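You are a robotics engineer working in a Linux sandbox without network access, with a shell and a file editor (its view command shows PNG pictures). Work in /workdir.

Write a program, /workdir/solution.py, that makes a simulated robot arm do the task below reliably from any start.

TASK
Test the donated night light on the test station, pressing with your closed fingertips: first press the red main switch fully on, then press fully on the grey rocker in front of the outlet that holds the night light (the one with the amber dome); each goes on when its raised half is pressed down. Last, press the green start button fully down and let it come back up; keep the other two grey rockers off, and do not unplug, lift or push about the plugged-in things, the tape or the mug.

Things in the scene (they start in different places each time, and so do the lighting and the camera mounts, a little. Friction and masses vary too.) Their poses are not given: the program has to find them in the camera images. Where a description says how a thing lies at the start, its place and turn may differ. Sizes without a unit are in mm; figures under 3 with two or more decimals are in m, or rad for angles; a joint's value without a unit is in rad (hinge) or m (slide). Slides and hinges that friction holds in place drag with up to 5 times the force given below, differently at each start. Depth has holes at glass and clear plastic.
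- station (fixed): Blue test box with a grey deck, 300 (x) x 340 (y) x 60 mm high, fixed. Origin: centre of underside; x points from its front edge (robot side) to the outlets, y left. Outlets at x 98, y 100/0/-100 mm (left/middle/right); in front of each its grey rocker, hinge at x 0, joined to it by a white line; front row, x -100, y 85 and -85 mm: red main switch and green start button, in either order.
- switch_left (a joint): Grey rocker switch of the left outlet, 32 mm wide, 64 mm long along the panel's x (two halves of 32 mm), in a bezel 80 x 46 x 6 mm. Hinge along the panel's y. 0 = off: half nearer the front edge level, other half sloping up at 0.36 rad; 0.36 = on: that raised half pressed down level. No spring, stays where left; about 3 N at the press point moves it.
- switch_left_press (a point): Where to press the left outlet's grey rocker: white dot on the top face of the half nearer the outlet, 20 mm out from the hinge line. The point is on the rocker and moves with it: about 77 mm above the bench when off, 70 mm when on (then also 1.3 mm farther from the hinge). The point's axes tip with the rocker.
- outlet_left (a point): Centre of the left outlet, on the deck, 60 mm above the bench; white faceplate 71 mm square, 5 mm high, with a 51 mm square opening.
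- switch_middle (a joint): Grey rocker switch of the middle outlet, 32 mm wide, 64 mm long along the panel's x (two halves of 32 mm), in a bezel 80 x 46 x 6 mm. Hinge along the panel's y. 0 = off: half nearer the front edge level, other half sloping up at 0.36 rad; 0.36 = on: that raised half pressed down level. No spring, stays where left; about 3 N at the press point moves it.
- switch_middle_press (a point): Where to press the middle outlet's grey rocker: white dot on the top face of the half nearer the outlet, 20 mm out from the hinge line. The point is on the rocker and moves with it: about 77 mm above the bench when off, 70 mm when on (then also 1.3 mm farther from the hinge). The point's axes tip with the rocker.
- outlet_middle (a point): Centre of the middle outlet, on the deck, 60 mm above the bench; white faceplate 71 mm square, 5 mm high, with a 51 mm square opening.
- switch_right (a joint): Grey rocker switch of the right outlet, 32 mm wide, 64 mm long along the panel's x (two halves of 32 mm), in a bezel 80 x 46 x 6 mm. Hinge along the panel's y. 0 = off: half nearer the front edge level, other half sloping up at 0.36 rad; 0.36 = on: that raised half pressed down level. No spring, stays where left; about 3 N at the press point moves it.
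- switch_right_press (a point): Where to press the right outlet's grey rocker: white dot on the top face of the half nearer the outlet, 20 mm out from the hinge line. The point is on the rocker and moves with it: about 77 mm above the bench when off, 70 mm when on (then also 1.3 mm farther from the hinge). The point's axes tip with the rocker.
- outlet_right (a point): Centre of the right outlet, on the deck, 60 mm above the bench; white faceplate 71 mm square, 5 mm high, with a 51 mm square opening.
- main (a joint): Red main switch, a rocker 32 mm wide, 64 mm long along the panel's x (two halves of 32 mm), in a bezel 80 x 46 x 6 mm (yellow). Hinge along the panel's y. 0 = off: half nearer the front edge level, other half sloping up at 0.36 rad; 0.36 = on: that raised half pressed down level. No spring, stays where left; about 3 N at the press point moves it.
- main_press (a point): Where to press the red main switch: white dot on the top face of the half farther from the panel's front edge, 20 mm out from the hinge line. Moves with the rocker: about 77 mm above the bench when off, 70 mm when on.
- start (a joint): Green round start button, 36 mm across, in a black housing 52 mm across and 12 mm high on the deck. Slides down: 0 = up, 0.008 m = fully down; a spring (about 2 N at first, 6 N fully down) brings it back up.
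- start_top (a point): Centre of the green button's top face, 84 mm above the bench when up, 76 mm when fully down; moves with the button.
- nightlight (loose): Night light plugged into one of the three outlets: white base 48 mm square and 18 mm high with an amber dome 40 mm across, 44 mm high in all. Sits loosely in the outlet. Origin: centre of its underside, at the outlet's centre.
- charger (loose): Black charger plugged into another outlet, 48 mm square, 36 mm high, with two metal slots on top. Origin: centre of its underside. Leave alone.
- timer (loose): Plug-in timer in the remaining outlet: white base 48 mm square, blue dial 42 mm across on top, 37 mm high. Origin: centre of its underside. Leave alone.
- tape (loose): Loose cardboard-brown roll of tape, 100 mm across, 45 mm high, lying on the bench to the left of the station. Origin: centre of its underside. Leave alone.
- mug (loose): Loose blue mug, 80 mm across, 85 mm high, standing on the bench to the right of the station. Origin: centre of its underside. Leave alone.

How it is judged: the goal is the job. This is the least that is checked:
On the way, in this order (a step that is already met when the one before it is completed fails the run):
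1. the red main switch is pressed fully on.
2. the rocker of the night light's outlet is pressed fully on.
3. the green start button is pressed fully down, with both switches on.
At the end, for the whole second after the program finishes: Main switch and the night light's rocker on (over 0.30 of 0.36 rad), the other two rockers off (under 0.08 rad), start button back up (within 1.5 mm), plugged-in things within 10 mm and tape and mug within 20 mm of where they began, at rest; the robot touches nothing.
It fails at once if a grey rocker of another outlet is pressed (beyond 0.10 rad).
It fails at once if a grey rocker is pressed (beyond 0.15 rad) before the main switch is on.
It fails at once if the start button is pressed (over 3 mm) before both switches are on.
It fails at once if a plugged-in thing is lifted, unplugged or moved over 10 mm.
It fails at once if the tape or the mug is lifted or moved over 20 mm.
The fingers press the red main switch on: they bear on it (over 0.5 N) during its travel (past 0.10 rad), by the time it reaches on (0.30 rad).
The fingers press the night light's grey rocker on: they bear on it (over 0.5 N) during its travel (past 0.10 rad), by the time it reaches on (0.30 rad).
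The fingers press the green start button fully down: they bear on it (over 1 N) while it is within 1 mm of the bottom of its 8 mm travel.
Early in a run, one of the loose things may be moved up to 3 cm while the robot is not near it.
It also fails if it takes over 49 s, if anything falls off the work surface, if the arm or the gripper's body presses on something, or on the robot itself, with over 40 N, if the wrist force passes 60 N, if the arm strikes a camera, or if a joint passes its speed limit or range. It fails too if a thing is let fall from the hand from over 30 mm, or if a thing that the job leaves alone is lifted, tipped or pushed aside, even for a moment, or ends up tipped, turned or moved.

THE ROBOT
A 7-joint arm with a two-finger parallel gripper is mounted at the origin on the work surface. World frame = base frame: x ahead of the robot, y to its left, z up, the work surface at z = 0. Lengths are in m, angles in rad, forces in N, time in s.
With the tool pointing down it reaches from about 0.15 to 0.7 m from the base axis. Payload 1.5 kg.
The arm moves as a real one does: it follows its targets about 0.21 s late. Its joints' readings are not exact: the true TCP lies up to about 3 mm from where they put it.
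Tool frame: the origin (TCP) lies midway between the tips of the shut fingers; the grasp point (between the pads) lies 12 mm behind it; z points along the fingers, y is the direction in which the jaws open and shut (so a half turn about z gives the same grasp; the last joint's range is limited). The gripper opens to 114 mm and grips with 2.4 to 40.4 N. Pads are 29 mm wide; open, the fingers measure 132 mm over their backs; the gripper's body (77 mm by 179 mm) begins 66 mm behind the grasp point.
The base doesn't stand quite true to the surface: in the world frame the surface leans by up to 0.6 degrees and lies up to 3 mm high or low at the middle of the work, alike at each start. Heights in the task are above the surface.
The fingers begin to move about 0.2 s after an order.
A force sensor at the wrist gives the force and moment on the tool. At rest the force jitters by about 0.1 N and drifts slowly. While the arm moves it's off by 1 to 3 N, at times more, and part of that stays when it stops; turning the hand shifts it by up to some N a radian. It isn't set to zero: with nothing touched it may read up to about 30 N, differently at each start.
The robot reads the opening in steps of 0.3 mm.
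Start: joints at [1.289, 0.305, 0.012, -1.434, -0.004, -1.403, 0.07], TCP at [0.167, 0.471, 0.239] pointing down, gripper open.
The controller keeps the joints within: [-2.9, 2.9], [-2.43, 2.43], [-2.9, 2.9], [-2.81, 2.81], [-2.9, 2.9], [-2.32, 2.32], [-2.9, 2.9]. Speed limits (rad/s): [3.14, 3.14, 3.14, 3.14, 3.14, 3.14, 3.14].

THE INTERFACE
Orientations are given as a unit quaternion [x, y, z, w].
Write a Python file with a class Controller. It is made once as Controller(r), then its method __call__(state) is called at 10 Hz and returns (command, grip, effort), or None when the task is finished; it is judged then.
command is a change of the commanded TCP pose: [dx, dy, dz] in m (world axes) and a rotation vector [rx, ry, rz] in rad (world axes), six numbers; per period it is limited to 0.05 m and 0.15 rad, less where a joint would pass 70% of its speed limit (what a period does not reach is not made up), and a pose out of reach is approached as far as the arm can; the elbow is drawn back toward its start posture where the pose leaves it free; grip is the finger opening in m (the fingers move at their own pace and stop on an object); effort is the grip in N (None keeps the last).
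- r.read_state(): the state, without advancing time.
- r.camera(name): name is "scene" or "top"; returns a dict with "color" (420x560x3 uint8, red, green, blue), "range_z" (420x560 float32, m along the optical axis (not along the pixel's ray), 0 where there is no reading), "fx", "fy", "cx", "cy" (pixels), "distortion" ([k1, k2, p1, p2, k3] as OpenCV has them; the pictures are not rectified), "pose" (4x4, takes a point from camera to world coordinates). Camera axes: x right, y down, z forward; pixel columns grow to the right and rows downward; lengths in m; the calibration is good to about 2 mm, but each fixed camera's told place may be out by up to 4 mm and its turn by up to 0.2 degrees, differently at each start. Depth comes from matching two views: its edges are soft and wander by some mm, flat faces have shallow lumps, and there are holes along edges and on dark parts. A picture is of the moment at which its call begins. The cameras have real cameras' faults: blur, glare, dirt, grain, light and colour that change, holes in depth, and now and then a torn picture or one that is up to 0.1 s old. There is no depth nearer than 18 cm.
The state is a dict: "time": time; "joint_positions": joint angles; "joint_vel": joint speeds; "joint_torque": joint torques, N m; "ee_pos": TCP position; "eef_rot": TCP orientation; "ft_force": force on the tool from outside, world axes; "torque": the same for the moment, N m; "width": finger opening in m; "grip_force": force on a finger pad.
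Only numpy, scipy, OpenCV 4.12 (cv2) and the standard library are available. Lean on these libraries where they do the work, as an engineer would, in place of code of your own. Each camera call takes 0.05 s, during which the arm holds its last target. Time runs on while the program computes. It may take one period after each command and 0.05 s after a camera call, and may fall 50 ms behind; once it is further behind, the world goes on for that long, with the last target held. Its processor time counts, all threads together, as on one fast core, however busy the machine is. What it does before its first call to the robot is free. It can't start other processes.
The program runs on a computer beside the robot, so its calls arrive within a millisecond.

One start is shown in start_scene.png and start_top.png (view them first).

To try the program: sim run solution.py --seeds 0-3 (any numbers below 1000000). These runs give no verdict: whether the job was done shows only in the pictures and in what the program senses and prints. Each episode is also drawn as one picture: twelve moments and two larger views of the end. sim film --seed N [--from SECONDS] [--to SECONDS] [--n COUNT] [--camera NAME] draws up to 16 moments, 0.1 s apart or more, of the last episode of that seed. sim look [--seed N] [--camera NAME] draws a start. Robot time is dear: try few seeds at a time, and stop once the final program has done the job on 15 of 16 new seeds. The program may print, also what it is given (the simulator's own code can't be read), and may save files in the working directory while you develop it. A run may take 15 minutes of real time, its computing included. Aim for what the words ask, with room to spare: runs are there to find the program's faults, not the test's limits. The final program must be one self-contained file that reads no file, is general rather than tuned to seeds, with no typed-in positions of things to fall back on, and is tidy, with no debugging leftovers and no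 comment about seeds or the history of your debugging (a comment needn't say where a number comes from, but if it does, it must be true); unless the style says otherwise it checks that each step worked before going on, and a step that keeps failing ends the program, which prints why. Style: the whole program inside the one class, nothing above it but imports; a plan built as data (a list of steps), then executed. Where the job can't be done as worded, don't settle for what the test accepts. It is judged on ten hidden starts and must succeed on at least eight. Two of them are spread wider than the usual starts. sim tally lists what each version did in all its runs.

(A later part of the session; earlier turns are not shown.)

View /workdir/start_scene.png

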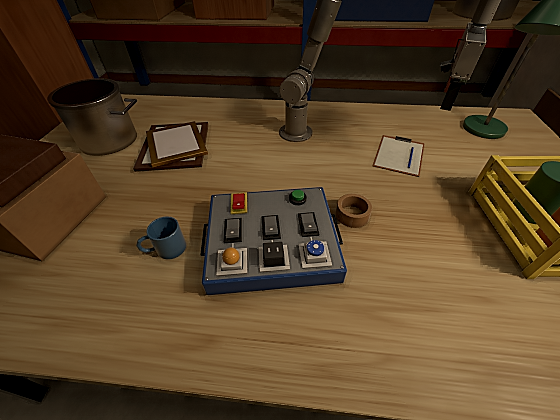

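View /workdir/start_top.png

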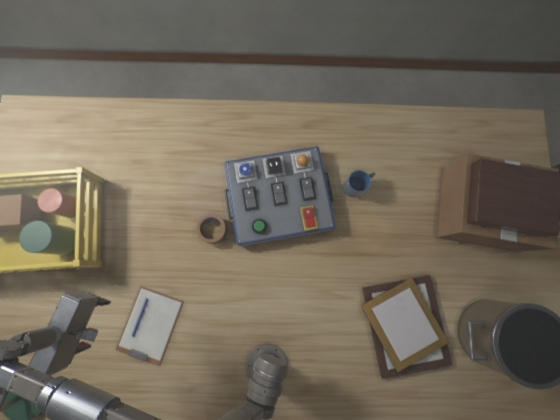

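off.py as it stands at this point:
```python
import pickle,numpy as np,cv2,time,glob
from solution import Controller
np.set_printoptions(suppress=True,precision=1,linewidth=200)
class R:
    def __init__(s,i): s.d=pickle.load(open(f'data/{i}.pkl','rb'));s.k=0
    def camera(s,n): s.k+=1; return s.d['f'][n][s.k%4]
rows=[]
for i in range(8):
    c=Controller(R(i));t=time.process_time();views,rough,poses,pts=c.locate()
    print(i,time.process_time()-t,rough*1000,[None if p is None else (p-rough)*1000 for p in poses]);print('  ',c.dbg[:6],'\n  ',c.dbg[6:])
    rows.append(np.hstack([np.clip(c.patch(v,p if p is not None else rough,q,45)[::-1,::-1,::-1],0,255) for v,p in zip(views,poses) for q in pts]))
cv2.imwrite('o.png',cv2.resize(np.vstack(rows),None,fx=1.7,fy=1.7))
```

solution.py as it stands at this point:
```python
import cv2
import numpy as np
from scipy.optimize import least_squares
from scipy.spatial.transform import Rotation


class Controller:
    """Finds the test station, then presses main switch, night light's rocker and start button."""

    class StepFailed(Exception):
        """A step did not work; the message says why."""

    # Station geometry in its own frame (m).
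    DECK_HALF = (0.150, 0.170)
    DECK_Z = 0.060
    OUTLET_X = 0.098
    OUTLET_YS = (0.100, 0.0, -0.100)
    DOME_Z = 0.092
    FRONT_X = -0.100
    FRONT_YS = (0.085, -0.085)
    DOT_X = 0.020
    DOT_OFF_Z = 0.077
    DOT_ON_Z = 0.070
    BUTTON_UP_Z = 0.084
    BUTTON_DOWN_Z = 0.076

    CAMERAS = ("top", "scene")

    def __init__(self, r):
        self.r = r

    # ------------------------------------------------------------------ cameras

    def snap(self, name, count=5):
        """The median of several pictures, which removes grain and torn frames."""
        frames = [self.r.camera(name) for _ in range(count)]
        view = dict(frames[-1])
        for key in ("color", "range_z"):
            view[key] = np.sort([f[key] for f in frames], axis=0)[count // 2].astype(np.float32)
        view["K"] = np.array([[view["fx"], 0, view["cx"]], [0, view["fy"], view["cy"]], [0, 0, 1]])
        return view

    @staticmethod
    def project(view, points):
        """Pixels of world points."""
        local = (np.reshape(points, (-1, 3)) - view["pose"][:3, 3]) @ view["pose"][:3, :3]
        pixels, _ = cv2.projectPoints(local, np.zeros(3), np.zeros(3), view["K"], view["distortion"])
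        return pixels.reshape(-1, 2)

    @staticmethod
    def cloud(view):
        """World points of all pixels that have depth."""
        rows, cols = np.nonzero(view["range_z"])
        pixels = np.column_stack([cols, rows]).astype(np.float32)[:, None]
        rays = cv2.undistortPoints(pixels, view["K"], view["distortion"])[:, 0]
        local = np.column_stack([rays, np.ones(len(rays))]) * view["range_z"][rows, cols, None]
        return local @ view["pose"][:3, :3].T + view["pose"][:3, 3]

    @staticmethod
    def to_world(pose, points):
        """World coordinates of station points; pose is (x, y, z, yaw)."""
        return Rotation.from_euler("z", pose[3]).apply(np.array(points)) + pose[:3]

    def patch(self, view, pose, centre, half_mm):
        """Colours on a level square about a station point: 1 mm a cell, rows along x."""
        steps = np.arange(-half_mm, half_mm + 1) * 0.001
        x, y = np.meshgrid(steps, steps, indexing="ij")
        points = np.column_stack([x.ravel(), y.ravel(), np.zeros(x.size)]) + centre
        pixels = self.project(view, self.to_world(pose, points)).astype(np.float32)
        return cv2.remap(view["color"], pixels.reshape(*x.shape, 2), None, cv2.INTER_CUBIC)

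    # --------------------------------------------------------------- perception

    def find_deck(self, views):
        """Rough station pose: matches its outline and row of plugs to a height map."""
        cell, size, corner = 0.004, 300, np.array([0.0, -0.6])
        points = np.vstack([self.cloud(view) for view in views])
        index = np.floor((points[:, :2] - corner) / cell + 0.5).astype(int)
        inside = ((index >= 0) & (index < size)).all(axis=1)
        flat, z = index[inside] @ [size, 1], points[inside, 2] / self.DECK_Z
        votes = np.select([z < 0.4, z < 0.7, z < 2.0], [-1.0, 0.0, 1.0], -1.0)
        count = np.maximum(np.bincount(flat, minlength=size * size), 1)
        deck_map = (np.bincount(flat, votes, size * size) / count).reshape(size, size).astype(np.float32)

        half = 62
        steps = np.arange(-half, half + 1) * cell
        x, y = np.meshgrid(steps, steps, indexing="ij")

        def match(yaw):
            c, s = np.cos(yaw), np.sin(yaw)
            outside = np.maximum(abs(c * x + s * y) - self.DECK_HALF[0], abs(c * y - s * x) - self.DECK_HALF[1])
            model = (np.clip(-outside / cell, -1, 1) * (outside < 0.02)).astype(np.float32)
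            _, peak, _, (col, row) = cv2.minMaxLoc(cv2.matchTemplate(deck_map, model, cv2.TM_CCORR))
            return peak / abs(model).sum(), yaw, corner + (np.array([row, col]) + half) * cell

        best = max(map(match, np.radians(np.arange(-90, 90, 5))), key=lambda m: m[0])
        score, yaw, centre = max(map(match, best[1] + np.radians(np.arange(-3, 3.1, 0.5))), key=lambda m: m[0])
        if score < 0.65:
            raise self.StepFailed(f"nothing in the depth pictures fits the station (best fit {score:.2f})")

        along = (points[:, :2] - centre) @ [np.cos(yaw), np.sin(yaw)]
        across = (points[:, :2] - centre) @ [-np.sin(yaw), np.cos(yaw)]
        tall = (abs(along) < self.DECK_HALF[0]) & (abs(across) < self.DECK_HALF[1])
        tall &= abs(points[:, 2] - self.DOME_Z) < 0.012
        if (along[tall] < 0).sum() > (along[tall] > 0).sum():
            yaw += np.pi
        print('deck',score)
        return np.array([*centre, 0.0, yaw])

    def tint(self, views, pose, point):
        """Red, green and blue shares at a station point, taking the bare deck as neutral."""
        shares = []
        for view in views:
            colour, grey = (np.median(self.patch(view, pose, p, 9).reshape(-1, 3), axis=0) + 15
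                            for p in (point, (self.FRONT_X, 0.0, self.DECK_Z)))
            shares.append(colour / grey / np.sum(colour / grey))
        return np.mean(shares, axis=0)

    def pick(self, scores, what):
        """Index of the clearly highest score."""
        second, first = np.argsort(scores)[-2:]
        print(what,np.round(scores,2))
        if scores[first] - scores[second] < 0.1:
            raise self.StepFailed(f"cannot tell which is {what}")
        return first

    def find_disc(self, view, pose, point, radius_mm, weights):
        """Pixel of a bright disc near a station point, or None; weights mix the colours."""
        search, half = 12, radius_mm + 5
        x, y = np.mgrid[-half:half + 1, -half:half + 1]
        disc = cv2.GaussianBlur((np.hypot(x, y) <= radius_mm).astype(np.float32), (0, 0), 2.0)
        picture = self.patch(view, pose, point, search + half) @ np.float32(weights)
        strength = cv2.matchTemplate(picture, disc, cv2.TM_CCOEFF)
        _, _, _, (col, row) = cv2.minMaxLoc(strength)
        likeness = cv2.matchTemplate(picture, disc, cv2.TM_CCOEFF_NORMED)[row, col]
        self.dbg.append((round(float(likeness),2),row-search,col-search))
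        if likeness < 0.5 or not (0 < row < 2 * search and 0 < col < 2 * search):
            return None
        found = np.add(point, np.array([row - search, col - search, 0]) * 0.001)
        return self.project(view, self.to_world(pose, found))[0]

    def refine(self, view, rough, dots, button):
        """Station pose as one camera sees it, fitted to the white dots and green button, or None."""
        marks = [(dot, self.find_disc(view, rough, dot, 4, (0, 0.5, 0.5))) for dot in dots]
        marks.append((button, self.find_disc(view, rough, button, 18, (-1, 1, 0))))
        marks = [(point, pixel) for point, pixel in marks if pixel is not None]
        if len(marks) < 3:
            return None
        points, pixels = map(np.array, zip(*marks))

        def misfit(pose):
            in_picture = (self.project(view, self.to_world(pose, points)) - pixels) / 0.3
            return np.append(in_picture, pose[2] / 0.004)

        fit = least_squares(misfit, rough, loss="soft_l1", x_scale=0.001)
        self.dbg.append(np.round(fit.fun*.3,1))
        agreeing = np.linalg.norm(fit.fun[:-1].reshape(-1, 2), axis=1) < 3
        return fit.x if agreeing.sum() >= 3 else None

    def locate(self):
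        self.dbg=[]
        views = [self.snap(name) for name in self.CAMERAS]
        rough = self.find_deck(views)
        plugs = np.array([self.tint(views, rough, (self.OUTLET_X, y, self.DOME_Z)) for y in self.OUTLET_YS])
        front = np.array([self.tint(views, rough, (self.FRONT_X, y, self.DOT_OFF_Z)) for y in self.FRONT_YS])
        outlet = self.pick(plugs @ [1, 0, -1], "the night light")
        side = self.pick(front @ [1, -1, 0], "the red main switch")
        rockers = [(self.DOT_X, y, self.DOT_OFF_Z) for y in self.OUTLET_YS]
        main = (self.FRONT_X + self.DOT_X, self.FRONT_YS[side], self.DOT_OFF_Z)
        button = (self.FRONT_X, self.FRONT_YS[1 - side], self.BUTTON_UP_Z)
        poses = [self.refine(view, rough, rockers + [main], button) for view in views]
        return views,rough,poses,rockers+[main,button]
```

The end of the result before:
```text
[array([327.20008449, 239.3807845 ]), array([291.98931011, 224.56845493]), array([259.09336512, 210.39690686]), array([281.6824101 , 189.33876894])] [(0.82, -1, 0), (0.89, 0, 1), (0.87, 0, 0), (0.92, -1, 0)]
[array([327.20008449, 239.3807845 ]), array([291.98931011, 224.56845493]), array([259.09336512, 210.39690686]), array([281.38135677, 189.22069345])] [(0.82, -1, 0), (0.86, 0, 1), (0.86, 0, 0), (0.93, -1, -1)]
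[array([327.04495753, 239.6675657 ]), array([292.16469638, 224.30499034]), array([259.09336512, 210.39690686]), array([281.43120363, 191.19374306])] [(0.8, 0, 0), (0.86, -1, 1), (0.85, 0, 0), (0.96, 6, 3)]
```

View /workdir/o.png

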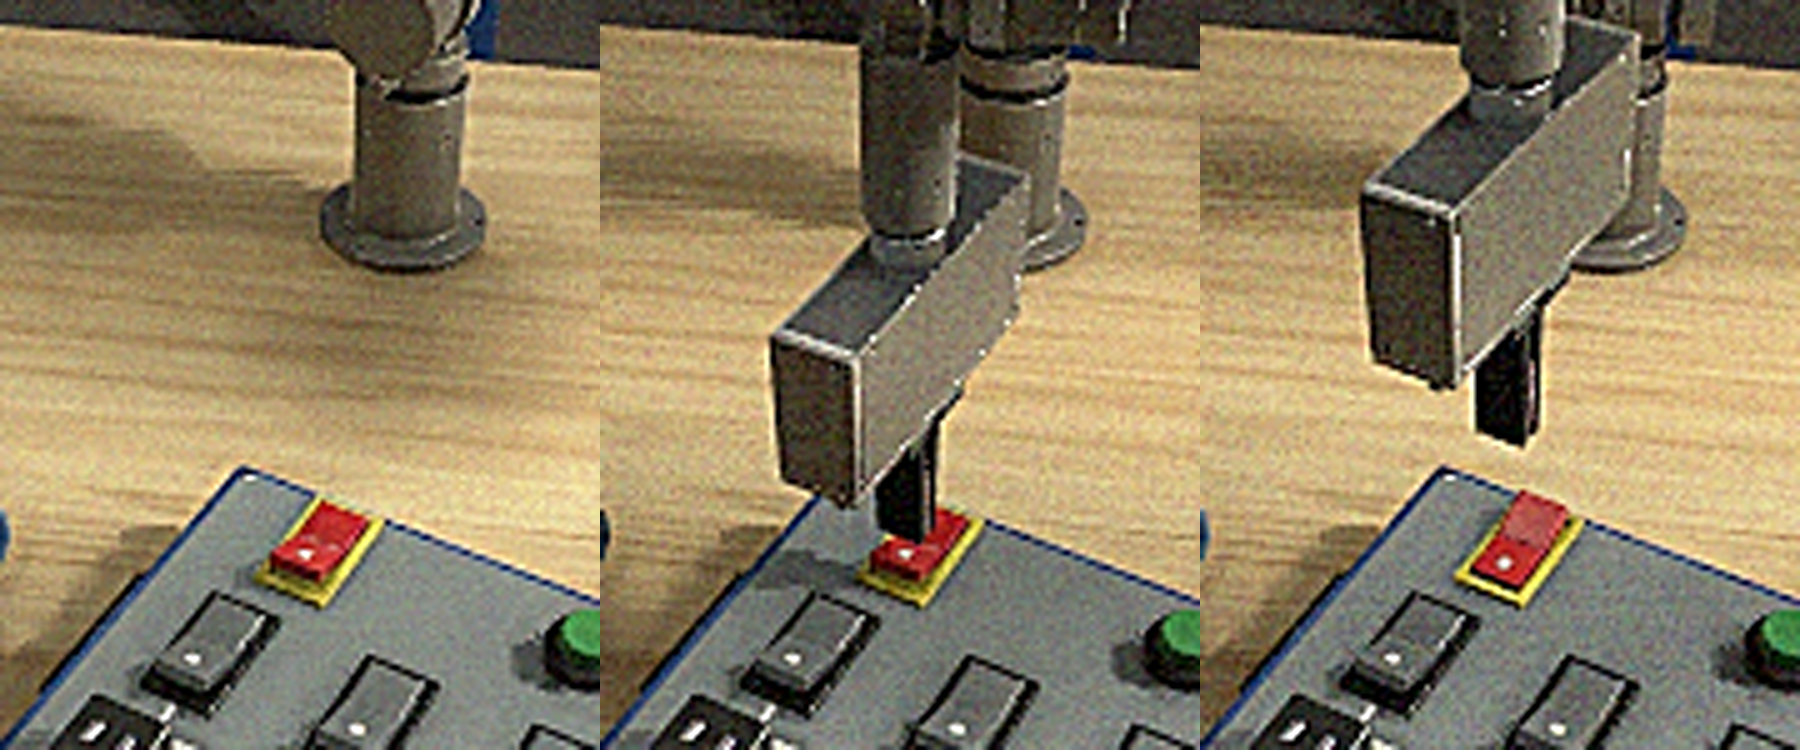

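```bash
cd /workdir; cat > solution.py <<'E'
import cv2
import numpy as np
from scipy.optimize import least_squares
from scipy.spatial.transform import Rotation


class Controller:
    """Finds the test station, then presses its main switch, the night light's rocker and start.

    The plan is a list of steps. Each step's action is a generator that yields one
    command a period and raises StepFailed if its check shows that it did not work.
    """

    class StepFailed(Exception):
        """A step did not work; the message says why."""

    # The station in its own frame (m).
    DECK_HALF = (0.150, 0.170)
    DECK_Z = 0.060
    OUTLET_X = 0.098
    OUTLET_YS = (0.100, 0.0, -0.100)
    OUTLET_NAMES = ("left rocker", "middle rocker", "right rocker")
    PLUG_Z = 0.092
    FRONT_X = -0.100
    FRONT_YS = (0.085, -0.085)
    DOT_OFF = (0.0187, 0.0, 0.077)  # a rocker's white dot, from the foot of its hinge
    DOT_ON = (0.020, 0.0, 0.070)
    BUTTON_UP = (0.0, 0.0, 0.084)
    BUTTON_DOWN = (0.0, 0.0, 0.076)

    # Motion (m, rad, s, N).
    PERIOD = 0.1
    SPEED = 0.2
    TURN_SPEED = 0.7
    SETTLE_PERIODS = 4
    TRAVEL_Z = 0.18  # clears everything on the station and leaves the dots in view
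    STANDOFF = 0.016  # a press starts this far above the control
    CREEP = 0.0008  # advance a period while pressing
    HEIGHT_DOUBT = 0.009  # how far a control may be from its expected height
    GRIP_EFFORT = 20.0
    TOUCH_FORCE = 1.0
    BUTTON_FORCE = 13.0  # the spring takes 6 N
    ROCKER_FORCE = 20.0  # the stiffest rocker takes 15 N
    BUMP_FORCE = 20.0
    MIN_STROKE = 0.006
    ATTEMPTS = 3

    def __init__(self, r):
        self.r = r
        self.state = None
        self.free_force = None  # the wrist's reading with nothing touched
        self.pose = None  # of the station: x, y, z, yaw
        self.heading = None  # of the tool's x axis when pressing
        self.turn_left = 0.0  # about the vertical, until the tool has that heading
        self.controls = {}  # name -> foot of the control, in the station's frame
        self.light_rocker = None
        self.side_pose = None  # the station's pose as the scene camera sees it
        self.dots_at_start = {}  # name -> pixel in the scene camera, or None
        self.touch_z = {}  # name -> highest point at which the fingers met the control
        self.commands = self.execute(self.build_plan())

    def __call__(self, state):
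        self.state = state
        if self.free_force is None:
            self.free_force = np.array(state["ft_force"])
        command = next(self.commands, None)
        return None if command is None else (command, 0.0, self.GRIP_EFFORT)

    # ---------------------------------------------------------------- the plan

    def build_plan(self):
        return [
            {"name": "find the station", "action": self.survey},
            {"name": "shut the fingers", "action": self.shut_fingers},
            {"name": "switch the main on", "action": self.switch_on, "args": ("main",)},
            {"name": "switch the night light on", "action": self.switch_on, "args": ("night light",)},
            {"name": "press start", "action": self.push_button, "args": ("start",)},
            {"name": "inspect the switches", "action": self.inspect, "args": (("main", "night light"),)},
        ]

    def execute(self, plan):
        for step in plan:
            for attempt in range(1, self.ATTEMPTS + 1):
                try:
                    outcome = yield from step["action"](*step.get("args", ()))
                except self.StepFailed as why:
                    print(f"{step['name']}: attempt {attempt} failed: {why}")
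                    yield from self.lift()
                else:
                    print(f"{step['name']}: {outcome}")
                    break
            else:
                print(f"Stopped: could not {step['name']}.")
                return
        print("Done.")

    # --------------------------------------------------------------- the steps

    def survey(self):
        """Finds the station's pose, which control is where, and how to hold the hand."""
        views = [self.snap("top"), self.snap("scene")]
        rough = self.find_deck(views)

        plugs = [self.tint(views, rough, (self.OUTLET_X, y, self.PLUG_Z)) for y in self.OUTLET_YS]
        front = [self.tint(views, rough, (self.FRONT_X, y, self.DOT_OFF[2])) for y in self.FRONT_YS]
        outlet = self.pick([red - blue for red, _, blue in plugs], "the night light")
        side = self.pick([red - green for red, green, _ in front], "the red main switch")
        rockers = {"night light" if i == outlet else name: np.array([0.0, y, 0.0])
                   for i, (name, y) in enumerate(zip(self.OUTLET_NAMES, self.OUTLET_YS))}
        rockers["main"] = np.array([self.FRONT_X, self.FRONT_YS[side], 0.0])
        self.controls = {**rockers, "start": np.array([self.FRONT_X, self.FRONT_YS[1 - side], 0.0])}

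        dots = [foot + self.DOT_OFF for foot in rockers.values()]
        top_pose, side_pose = (self.fit_dots(view, rough, dots) for view in views)
        poses = [pose for pose in (top_pose, side_pose) if pose is not None]
        if not poses:
            raise self.StepFailed("the rockers' white dots are not where the station's outline puts them")
        self.pose = np.mean(poses, axis=0)
        self.side_pose = rough if side_pose is None else side_pose
        self.dots_at_start = {name: self.find_dot(views[1], self.side_pose, dot)
                              for name, dot in zip(rockers, dots)}
        self.choose_heading()
        yield from self.wait(1)
        return (f"at x {self.pose[0]:.3f}, y {self.pose[1]:.3f}, turned {self.pose[3]:.2f} rad; "
                f"the night light needs the {self.OUTLET_NAMES[outlet]}")

    def shut_fingers(self):
        for _ in range(20):
            if self.state["width"] < 0.002:
                return "shut"
            yield from self.wait(1)
        raise self.StepFailed(f"they are still {self.state['width'] * 1000:.0f} mm apart")

    def switch_on(self, name):
        """Presses a rocker to its stop; it must be felt or seen to have gone over."""
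        stroke = yield from self.press(name, self.DOT_OFF, self.DOT_ON, self.ROCKER_FORCE)
        yield from self.lift()
        seen = self.seen_on(self.snap("scene", 3), name)
        outcome = f"felt {stroke * 1000:.1f} mm of stroke, seen {self.describe(seen)}"
        if stroke < self.MIN_STROKE and (seen is None or seen < 0.8):
            raise self.StepFailed(outcome)
        return outcome

    def push_button(self, name):
        """Presses the button to its stop, then feels that it follows the fingers back up."""
        stroke = yield from self.press(name, self.BUTTON_UP, self.BUTTON_DOWN, self.BUTTON_FORCE)
        if stroke < self.MIN_STROKE:
            raise self.StepFailed(f"it went down only {stroke * 1000:.1f} mm")
        bottom_z = parted_z = self.height()
        for _ in range(30):
            if self.load() < self.TOUCH_FORCE / 2:
                break
            yield np.array([0, 0, self.CREEP, 0, 0, 0])
            parted_z = self.height()
        rise = parted_z - bottom_z
        if rise < self.MIN_STROKE:
            raise self.StepFailed(f"it came back up only {rise * 1000:.1f} mm")
        yield from self.lift()
        return f"felt {stroke * 1000:.1f} mm down and {rise * 1000:.1f} mm back up"

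    def inspect(self, wanted_on):
        """Looks that the wanted switches are on and the others off."""
        yield from self.wait(1)
        view = self.snap("scene", 3)
        seen = {name: self.seen_on(view, name) for name in self.dots_at_start}
        outcome = ", ".join(f"{name} {self.describe(share)}" for name, share in seen.items())
        if any(share is not None and (share > 0.5) != (name in wanted_on) for name, share in seen.items()):
            raise self.StepFailed(outcome)
        return outcome

    @staticmethod
    def describe(share):
        return "hidden" if share is None else f"{share:.0%} on"

    # ------------------------------------------------------------------ motion

    def height(self):
        return self.state["ee_pos"][2]

    def load(self):
        """Upward force on the fingers."""
        return self.state["ft_force"][2] - self.free_force[2]

    @staticmethod
    def wait(periods):
        for _ in range(periods):
            yield np.zeros(6)

    def choose_heading(self):
        """Lays the shut fingers' narrow side along the rockers, so that they stay clear of the hinge.

        Of the two headings that do so, takes the one that keeps the last joint nearer mid-range.
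        """
        x_axis = Rotation.from_quat(self.state["eef_rot"]).apply([1, 0, 0])
        x, y, _ = self.state["ee_pos"]
        now = np.arctan2(x_axis[1], x_axis[0])
        swing = np.arctan2(self.pose[1], self.pose[0]) - np.arctan2(y, x)
        mid_range = now + swing + self.state["joint_positions"][6]
        self.heading = mid_range + (self.pose[3] - mid_range) % np.pi - np.pi / 2
        self.turn_left = self.heading - now

    def glide(self, shift, turn=(0.0, 0.0, 0.0)):
        """Shifts and turns the tool smoothly, backing off if something stands in its way."""
        change = np.concatenate([shift, turn])
        distance = np.linalg.norm(shift)
        duration = max(distance / self.SPEED, 2.5 * np.sqrt(distance), np.linalg.norm(turn) / self.TURN_SPEED)
        phase = np.linspace(0, np.pi, int(duration / self.PERIOD) + 2)
        shares = np.diff(1 - np.cos(phase)) / 2
        for i, share in enumerate(shares):
            if (self.free_force - self.state["ft_force"]) @ shift > self.BUMP_FORCE * distance:
                for undo in shares[:i][::-1][:4]:
                    yield -undo * change
                yield from self.wait(self.SETTLE_PERIODS)
                raise self.StepFailed("the hand ran into something")
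            yield share * change
            self.turn_left -= share * turn[2]
        yield from self.wait(self.SETTLE_PERIODS)

    def go_to(self, point, tolerance):
        """Brings the fingertips to a point, pointing down at the chosen heading."""
        wanted = Rotation.from_euler("xz", [np.pi, self.heading])
        for _ in range(4):
            # The planned turn is kept apart because it may exceed half a revolution.
            planned = Rotation.from_euler("z", self.turn_left)
            rest = (wanted * (planned * Rotation.from_quat(self.state["eef_rot"])).inv()).as_rotvec()
            yield from self.glide(point - self.state["ee_pos"], rest + [0, 0, self.turn_left])
            miss = np.linalg.norm(point - self.state["ee_pos"])
            if miss < tolerance:
                return
        raise self.StepFailed(f"the arm stays {miss * 1000:.0f} mm short of {np.round(point, 3)}")

    def lift(self):
        yield from self.glide(np.array([0, 0, max(self.TRAVEL_Z - self.height(), 0)]))

    def press(self, name, up, down, force):
        """Comes down on a control until it resists with `force`; returns the stroke felt."""
        top, bottom = self.to_world(self.pose, self.controls[name] + [up, down])
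        yield from self.go_to(np.array([*bottom[:2], max(self.height(), self.TRAVEL_Z)]), 0.02)
        yield from self.go_to(np.array([*bottom[:2], top[2] + self.STANDOFF]), 0.0025)

        readings = []
        for _ in range(3):
            yield from self.wait(1)
            readings.append(self.state["ft_force"])
        self.free_force = np.mean(readings, axis=0)

        touch_z = None
        for _ in range(60):
            if self.load() < self.TOUCH_FORCE:
                touch_z = None
            elif touch_z is None:
                touch_z = self.height()
            if self.load() > force or self.height() < bottom[2] - self.HEIGHT_DOUBT:
                break
            yield np.array([0, 0, -self.CREEP, 0, 0, 0])
        resisted = self.load() > force
        yield from self.wait(3)

        off_by = self.height() - bottom[2]
        if not resisted:
            raise self.StepFailed("the fingers met no stop")
        if abs(off_by) > self.HEIGHT_DOUBT:
            raise self.StepFailed(f"the fingers stopped {off_by * 1000:+.0f} mm from the expected height")
        self.touch_z[name] = max(touch_z, self.touch_z.get(name, touch_z))
        return self.touch_z[name] - self.height()

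    # ----------------------------------------------------------------- cameras

    def snap(self, camera, count=5):
        """The median of several pictures, which removes grain and torn frames."""
        frames = [self.r.camera(camera) for _ in range(count)]
        view = dict(frames[-1])
        for key in ("color", "range_z"):
            view[key] = np.sort([frame[key] for frame in frames], axis=0)[count // 2].astype(np.float32)
        view["K"] = np.array([[view["fx"], 0, view["cx"]], [0, view["fy"], view["cy"]], [0, 0, 1]])
        return view

    @staticmethod
    def to_world(pose, points):
        """World coordinates of station points; pose is (x, y, z, yaw)."""
        return Rotation.from_euler("z", pose[3]).apply(np.array(points)) + pose[:3]

    def project(self, view, pose, points):
        """Pixels of station points."""
        local = (self.to_world(pose, points) - view["pose"][:3, 3]) @ view["pose"][:3, :3]
        pixels, _ = cv2.projectPoints(local, np.zeros(3), np.zeros(3), view["K"], view["distortion"])
        return pixels.reshape(-1, 2)

    @staticmethod
    def cloud(view):
        """World points of all pixels that have depth."""
        rows, cols = np.nonzero(view["range_z"])
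        pixels = np.column_stack([cols, rows]).astype(np.float32)[:, None]
        rays = cv2.undistortPoints(pixels, view["K"], view["distortion"])[:, 0]
        local = np.column_stack([rays, np.ones(len(rays))]) * view["range_z"][rows, cols, None]
        return local @ view["pose"][:3, :3].T + view["pose"][:3, 3]

    def patch(self, view, pose, centre, half_mm):
        """Colours on a level square about a station point: 1 mm a cell, first index along x."""
        x, y = np.mgrid[-half_mm:half_mm + 1, -half_mm:half_mm + 1] * 0.001
        points = np.column_stack([x.ravel(), y.ravel(), np.zeros(x.size)]) + centre
        pixels = self.project(view, pose, points).astype(np.float32)
        return cv2.remap(view["color"], pixels.reshape(*x.shape, 2), None, cv2.INTER_CUBIC)

    # -------------------------------------------------------------- perception

    def find_deck(self, views):
        """Rough station pose: matches its outline to a map of what stands at deck height."""
        cell, size, corner = 0.004, 300, np.array([0.0, -0.6])
        points = np.vstack([self.cloud(view) for view in views])
        index = np.round((points[:, :2] - corner) / cell).astype(int)
        mapped = ((index >= 0) & (index < size)).all(axis=1)
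        cells, level = index[mapped] @ [size, 1], points[mapped, 2] / self.DECK_Z
        votes = np.select([level < 0.4, level < 0.7, level < 2.0], [-1.0, 0.0, 1.0], -1.0)
        counts = np.maximum(np.bincount(cells, minlength=size * size), 1)
        deck_map = np.float32(np.bincount(cells, votes, size * size) / counts).reshape(size, size)

        half = 62
        x, y = np.mgrid[-half:half + 1, -half:half + 1] * cell

        def beyond_edge(dx, dy, yaw):
            c, s = np.cos(yaw), np.sin(yaw)
            return np.maximum(abs(c * dx + s * dy) - self.DECK_HALF[0], abs(c * dy - s * dx) - self.DECK_HALF[1])

        def match(yaw):
            outside = beyond_edge(x, y, yaw)
            model = np.float32(np.clip(-outside / cell, -1, 1) * (outside < 0.02))
            _, peak, _, (col, row) = cv2.minMaxLoc(cv2.matchTemplate(deck_map, model, cv2.TM_CCORR))
            return peak / abs(model).sum(), yaw, row, col

        _, yaw, _, _ = max(map(match, np.radians(np.arange(-90, 90, 5))))
        score, yaw, row, col = max(map(match, yaw + np.radians(np.linspace(-3, 3, 13))))
        if score < 0.65:
            raise self.StepFailed(f"nothing in the depth pictures fits the station (best fit {score:.2f})")
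        centre = corner + (np.array([row, col]) + half) * cell

        # The outline fits either way round; the plugs mark the back.
        tall = points[abs(points[:, 2] - self.PLUG_Z) < 0.012, :2] - centre
        tall = tall[beyond_edge(*tall.T, yaw) < 0]
        if np.sign(tall @ [np.cos(yaw), np.sin(yaw)]).sum() < 0:
            yaw += np.pi
        return np.array([*centre, 0.0, yaw])

    def tint(self, views, pose, point):
        """Red, green and blue shares at a station point, taking the bare deck as neutral."""
        shares = []
        for view in views:
            # The added constant keeps the grain of black parts from looking like colour.
            colour, grey = (np.median(self.patch(view, pose, place, 9), axis=(0, 1)) + 15
                            for place in (point, (self.FRONT_X, 0.0, self.DECK_Z)))
            shares.append(colour / grey / np.sum(colour / grey))
        return np.mean(shares, axis=0)

    def pick(self, scores, what):
        """Index of the clearly highest score."""
        second, first = np.argsort(scores)[-2:]
        if scores[first] - scores[second] < 0.08:
            raise self.StepFailed(f"cannot tell which is {what}")
        return first

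    def find_dot(self, view, pose, point):
        """Pixel of the white dot near a station point, or None."""
        search, radius, half = 14, 4, 9  # mm
        disc = np.float32(np.hypot(*np.mgrid[-half:half + 1, -half:half + 1]) <= radius)
        disc = cv2.GaussianBlur(disc, (0, 0), 2.0)
        picture = self.patch(view, pose, point, search + half)[..., 1:].mean(axis=2)
        strength = cv2.matchTemplate(picture, disc, cv2.TM_CCOEFF)
        _, _, _, (col, row) = cv2.minMaxLoc(strength)
        likeness = cv2.matchTemplate(picture, disc, cv2.TM_CCOEFF_NORMED)[row, col]
        if likeness < 0.6 or max(abs(row - search), abs(col - search)) == search:
            return None
        offset = [peak - search + (after - before) / (2 * (2 * at - before - after) + 1e-9)
                  for peak, (before, at, after) in ((row, strength[row - 1:row + 2, col]),
                                                    (col, strength[row, col - 1:col + 2]))]
        return self.project(view, pose, [point + np.array([*offset, 0]) * 0.001])[0]

    def fit_dots(self, view, rough, dots):
        """Station pose as one camera sees it, fitted to the rockers' white dots, or None."""
        found = [(dot, pixel) for dot in dots if (pixel := self.find_dot(view, rough, dot)) is not None]
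        if len(found) < 2:
            return None
        points, pixels = map(np.array, zip(*found))

        def misfit(pose):
            """In standard deviations: 0.3 pixel for a dot, 4 mm for the bench's height."""
            return np.append((self.project(view, pose, points) - pixels) / 0.3, pose[2] / 0.004)

        fit = least_squares(misfit, rough, loss="soft_l1", x_scale=0.001)
        agreeing = np.sum(np.linalg.norm(fit.fun[:-1].reshape(-1, 2), axis=1) < 3)
        return fit.x if agreeing > len(found) / 2 and abs(fit.x[3] - rough[3]) < 0.05 else None

    def seen_on(self, view, name):
        """How far a rocker's dot has gone from off (0) to on (1) in the scene camera, or None."""
        ends = self.controls[name] + [self.DOT_OFF, self.DOT_ON]
        before, now = self.dots_at_start[name], self.find_dot(view, self.side_pose, ends.mean(axis=0))
        if before is None or now is None:
            return None
        off, on = self.project(view, self.side_pose, ends)
        return (now - before) @ (on - off) / np.sum((on - off) ** 2)
E
sed -i '/self.light_rocker = None/d' solution.py
sim run solution.py --seeds 1-4
```

```text
seed 1: ran (32.92 s, 0.17 s of it while the program computed)
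  peaks (forces smoothed over 0.04 s; joint_speed as a share of its limit): {'wrist_N': 28.29, 'joint_speed': 0.27}
  printed:
    find the station: at x 0.588, y 0.056, turned -0.22 rad; the night light needs the middle rocker
    shut the fingers: shut
    switch the main on: felt 9.2 mm of stroke, seen 99% on
    switch the night light on: felt 10.0 mm of stroke, seen 109% on
    press start: felt 8.3 mm down and 8.5 mm back up
    inspect the switches: left rocker 0% on, night light 109% on, right rocker -1% on, main 99% on
    Done.
seed 2: ran (33.02 s, 0.17 s of it while the program computed)
  peaks (forces smoothed over 0.04 s; joint_speed as a share of its limit): {'wrist_N': 27.75, 'joint_speed': 0.28}
  printed:
    find the station: at x 0.594, y 0.018, turned -0.21 rad; the night light needs the right rocker
    shut the fingers: shut
    switch the main on: felt 10.6 mm of stroke, seen 91% on
    switch the night light on: felt 10.7 mm of stroke, seen 92% on
    press start: felt 8.3 mm down and 8.6 mm back up
    inspect the switches: left rocker -2% on, middle rocker -2% on, night light 92% on, main 91% on
    Done.
seed 3: ran (34.21 s, 0.16 s of it while the program computed)
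  peaks (forces smoothed over 0.04 s; joint_speed as a share of its limit): {'wrist_N': 25.15, 'joint_speed': 0.23}
  printed:
    find the station: at x 0.552, y -0.148, turned 0.06 rad; the night light needs the right rocker
    shut the fingers: shut
    switch the main on: felt 10.4 mm of stroke, seen 96% on
    switch the night light on: felt 10.3 mm of stroke, seen 90% on
    press start: felt 8.1 mm down and 8.7 mm back up
    inspect the switches: left rocker -0% on, middle rocker -0% on, night light 89% on, main 96% on
    Done.
seed 4: ran (33.82 s, 0.17 s of it while the program computed)
  peaks (forces smoothed over 0.04 s; joint_speed as a share of its limit): {'wrist_N': 27.37, 'joint_speed': 0.26}
  printed:
    find the station: at x 0.580, y -0.076, turned -0.61 rad; the night light needs the left rocker
    shut the fingers: shut
    switch the main on: felt 9.4 mm of stroke, seen 97% on
    switch the night light on: felt 9.3 mm of stroke, seen 87% on
    press start: felt 8.2 mm down and 8.3 mm back up
    inspect the switches: night light 87% on, middle rocker -1% on, right rocker 1% on, main 97% on
    Done.
seed 1 drawn, picture: /workdir/pics/film_13_1.png
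seed 2 drawn, picture: /workdir/pics/film_13_2.png
seed 3 drawn, picture: /workdir/pics/film_13_3.png
seed 4 drawn, picture: /workdir/pics/film_13_4.png
4 run
```

View /workdir/pics/film_13_4.png

```bash
cd /workdir; sed 's/^class Controller:/class Base:/' solution.py > reach.py; cat >> reach.py <<'E'

class Controller(Base):
    def build_plan(self):
        return [{"name":"find","action":self.survey},{"name":"reach","action":self.reach},
                {"name":"miss on purpose","action":self.miss}]
    def reach(self):
        for p in [(.66,-.15,.18),(.70,-.15,.18),(.73,-.15,.18),(.76,-.15,.18),(.72,-.15,.08),(.72,-.15,.18),(.28,-.1,.18)]:
            try: yield from self.go_to(np.array(p),.0025)
            except self.StepFailed as e: print(e)
            print(p,np.round(self.state['ee_pos'],4),np.round(self.state['joint_positions'],2),np.round(self.state['ft_force']-self.free_force,1),self.state['time'])
    def miss(self):
        self.controls['main'][1]=0
        return (yield from self.switch_on('main'))
E
sim run reach.py --seeds 1
```

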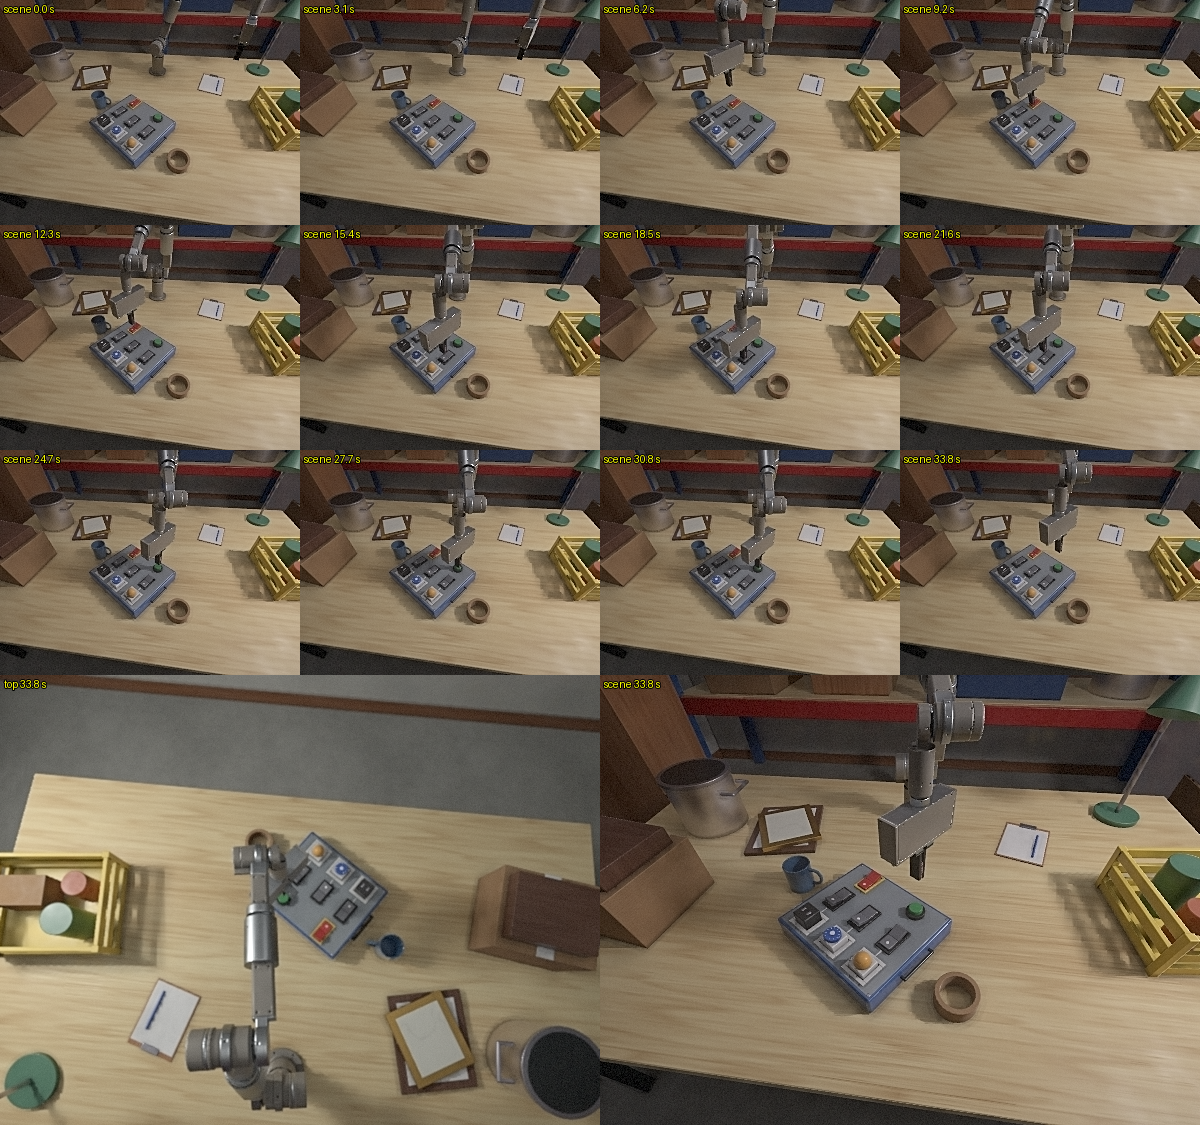

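```text
seed 1: ran (43.63 s, 0.13 s of it while the program computed)
  peaks (forces smoothed over 0.04 s; joint_speed as a share of its limit): {'wrist_N': 7.19, 'joint_speed': 0.66}
  printed:
    find: at x 0.588, y 0.056, turned -0.22 rad; the night light needs the middle rocker
    (0.66, -0.15, 0.18) [ 0.6623 -0.1506  0.1803] [-0.17  0.78 -0.02 -0.84  0.01 -1.52 -1.53] [0.5 0.5 0.2] 5.1333
    (0.7, -0.15, 0.18) [ 0.7001 -0.1504  0.1799] [-0.18  0.89  0.07 -0.61 -0.05 -1.64 -1.5 ] [0.1 0.2 0.2] 6.0333
    (0.73, -0.15, 0.18) [ 0.7298 -0.1513  0.18  ] [-0.18  1.03  0.15 -0.32 -0.13 -1.79 -1.49] [ 0.1  0.5 -0.1] 6.9333
    the arm stays 9 mm short of [ 0.76 -0.15  0.18]
    (0.76, -0.15, 0.18) [ 0.7516 -0.1472  0.1767] [-0.35  1.15  1.75 -0.23 -1.65 -2.02 -1.46] [ 0.3  0.3 -0. ] 10.0333
    (0.72, -0.15, 0.08) [ 0.7196 -0.1502  0.0793] [-0.49  0.96  0.84 -0.88 -0.65 -1.52 -1.23] [0.3 0.4 0.1] 12.5333
    (0.72, -0.15, 0.18) [ 0.7206 -0.1506  0.1778] [-0.29  0.94  0.49 -0.53 -0.39 -1.73 -1.4 ] [ 0.4  0.5 -0.1] 14.4333
    (0.28, -0.1, 0.18) [ 0.2807 -0.0998  0.1799] [-0.26 -0.12  0.03 -2.07  0.   -1.19 -1.59] [0.3 0.4 0.1] 17.1333
    reach: None
    miss on purpose: attempt 1 failed: the fingers met no stop
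    miss on purpose: attempt 2 failed: the fingers met no stop
    miss on purpose: attempt 3 failed: the fingers met no stop
    Stopped: could not miss on purpose.
seed 1 drawn, picture: /workdir/pics/film_14_1.png
1 run
```

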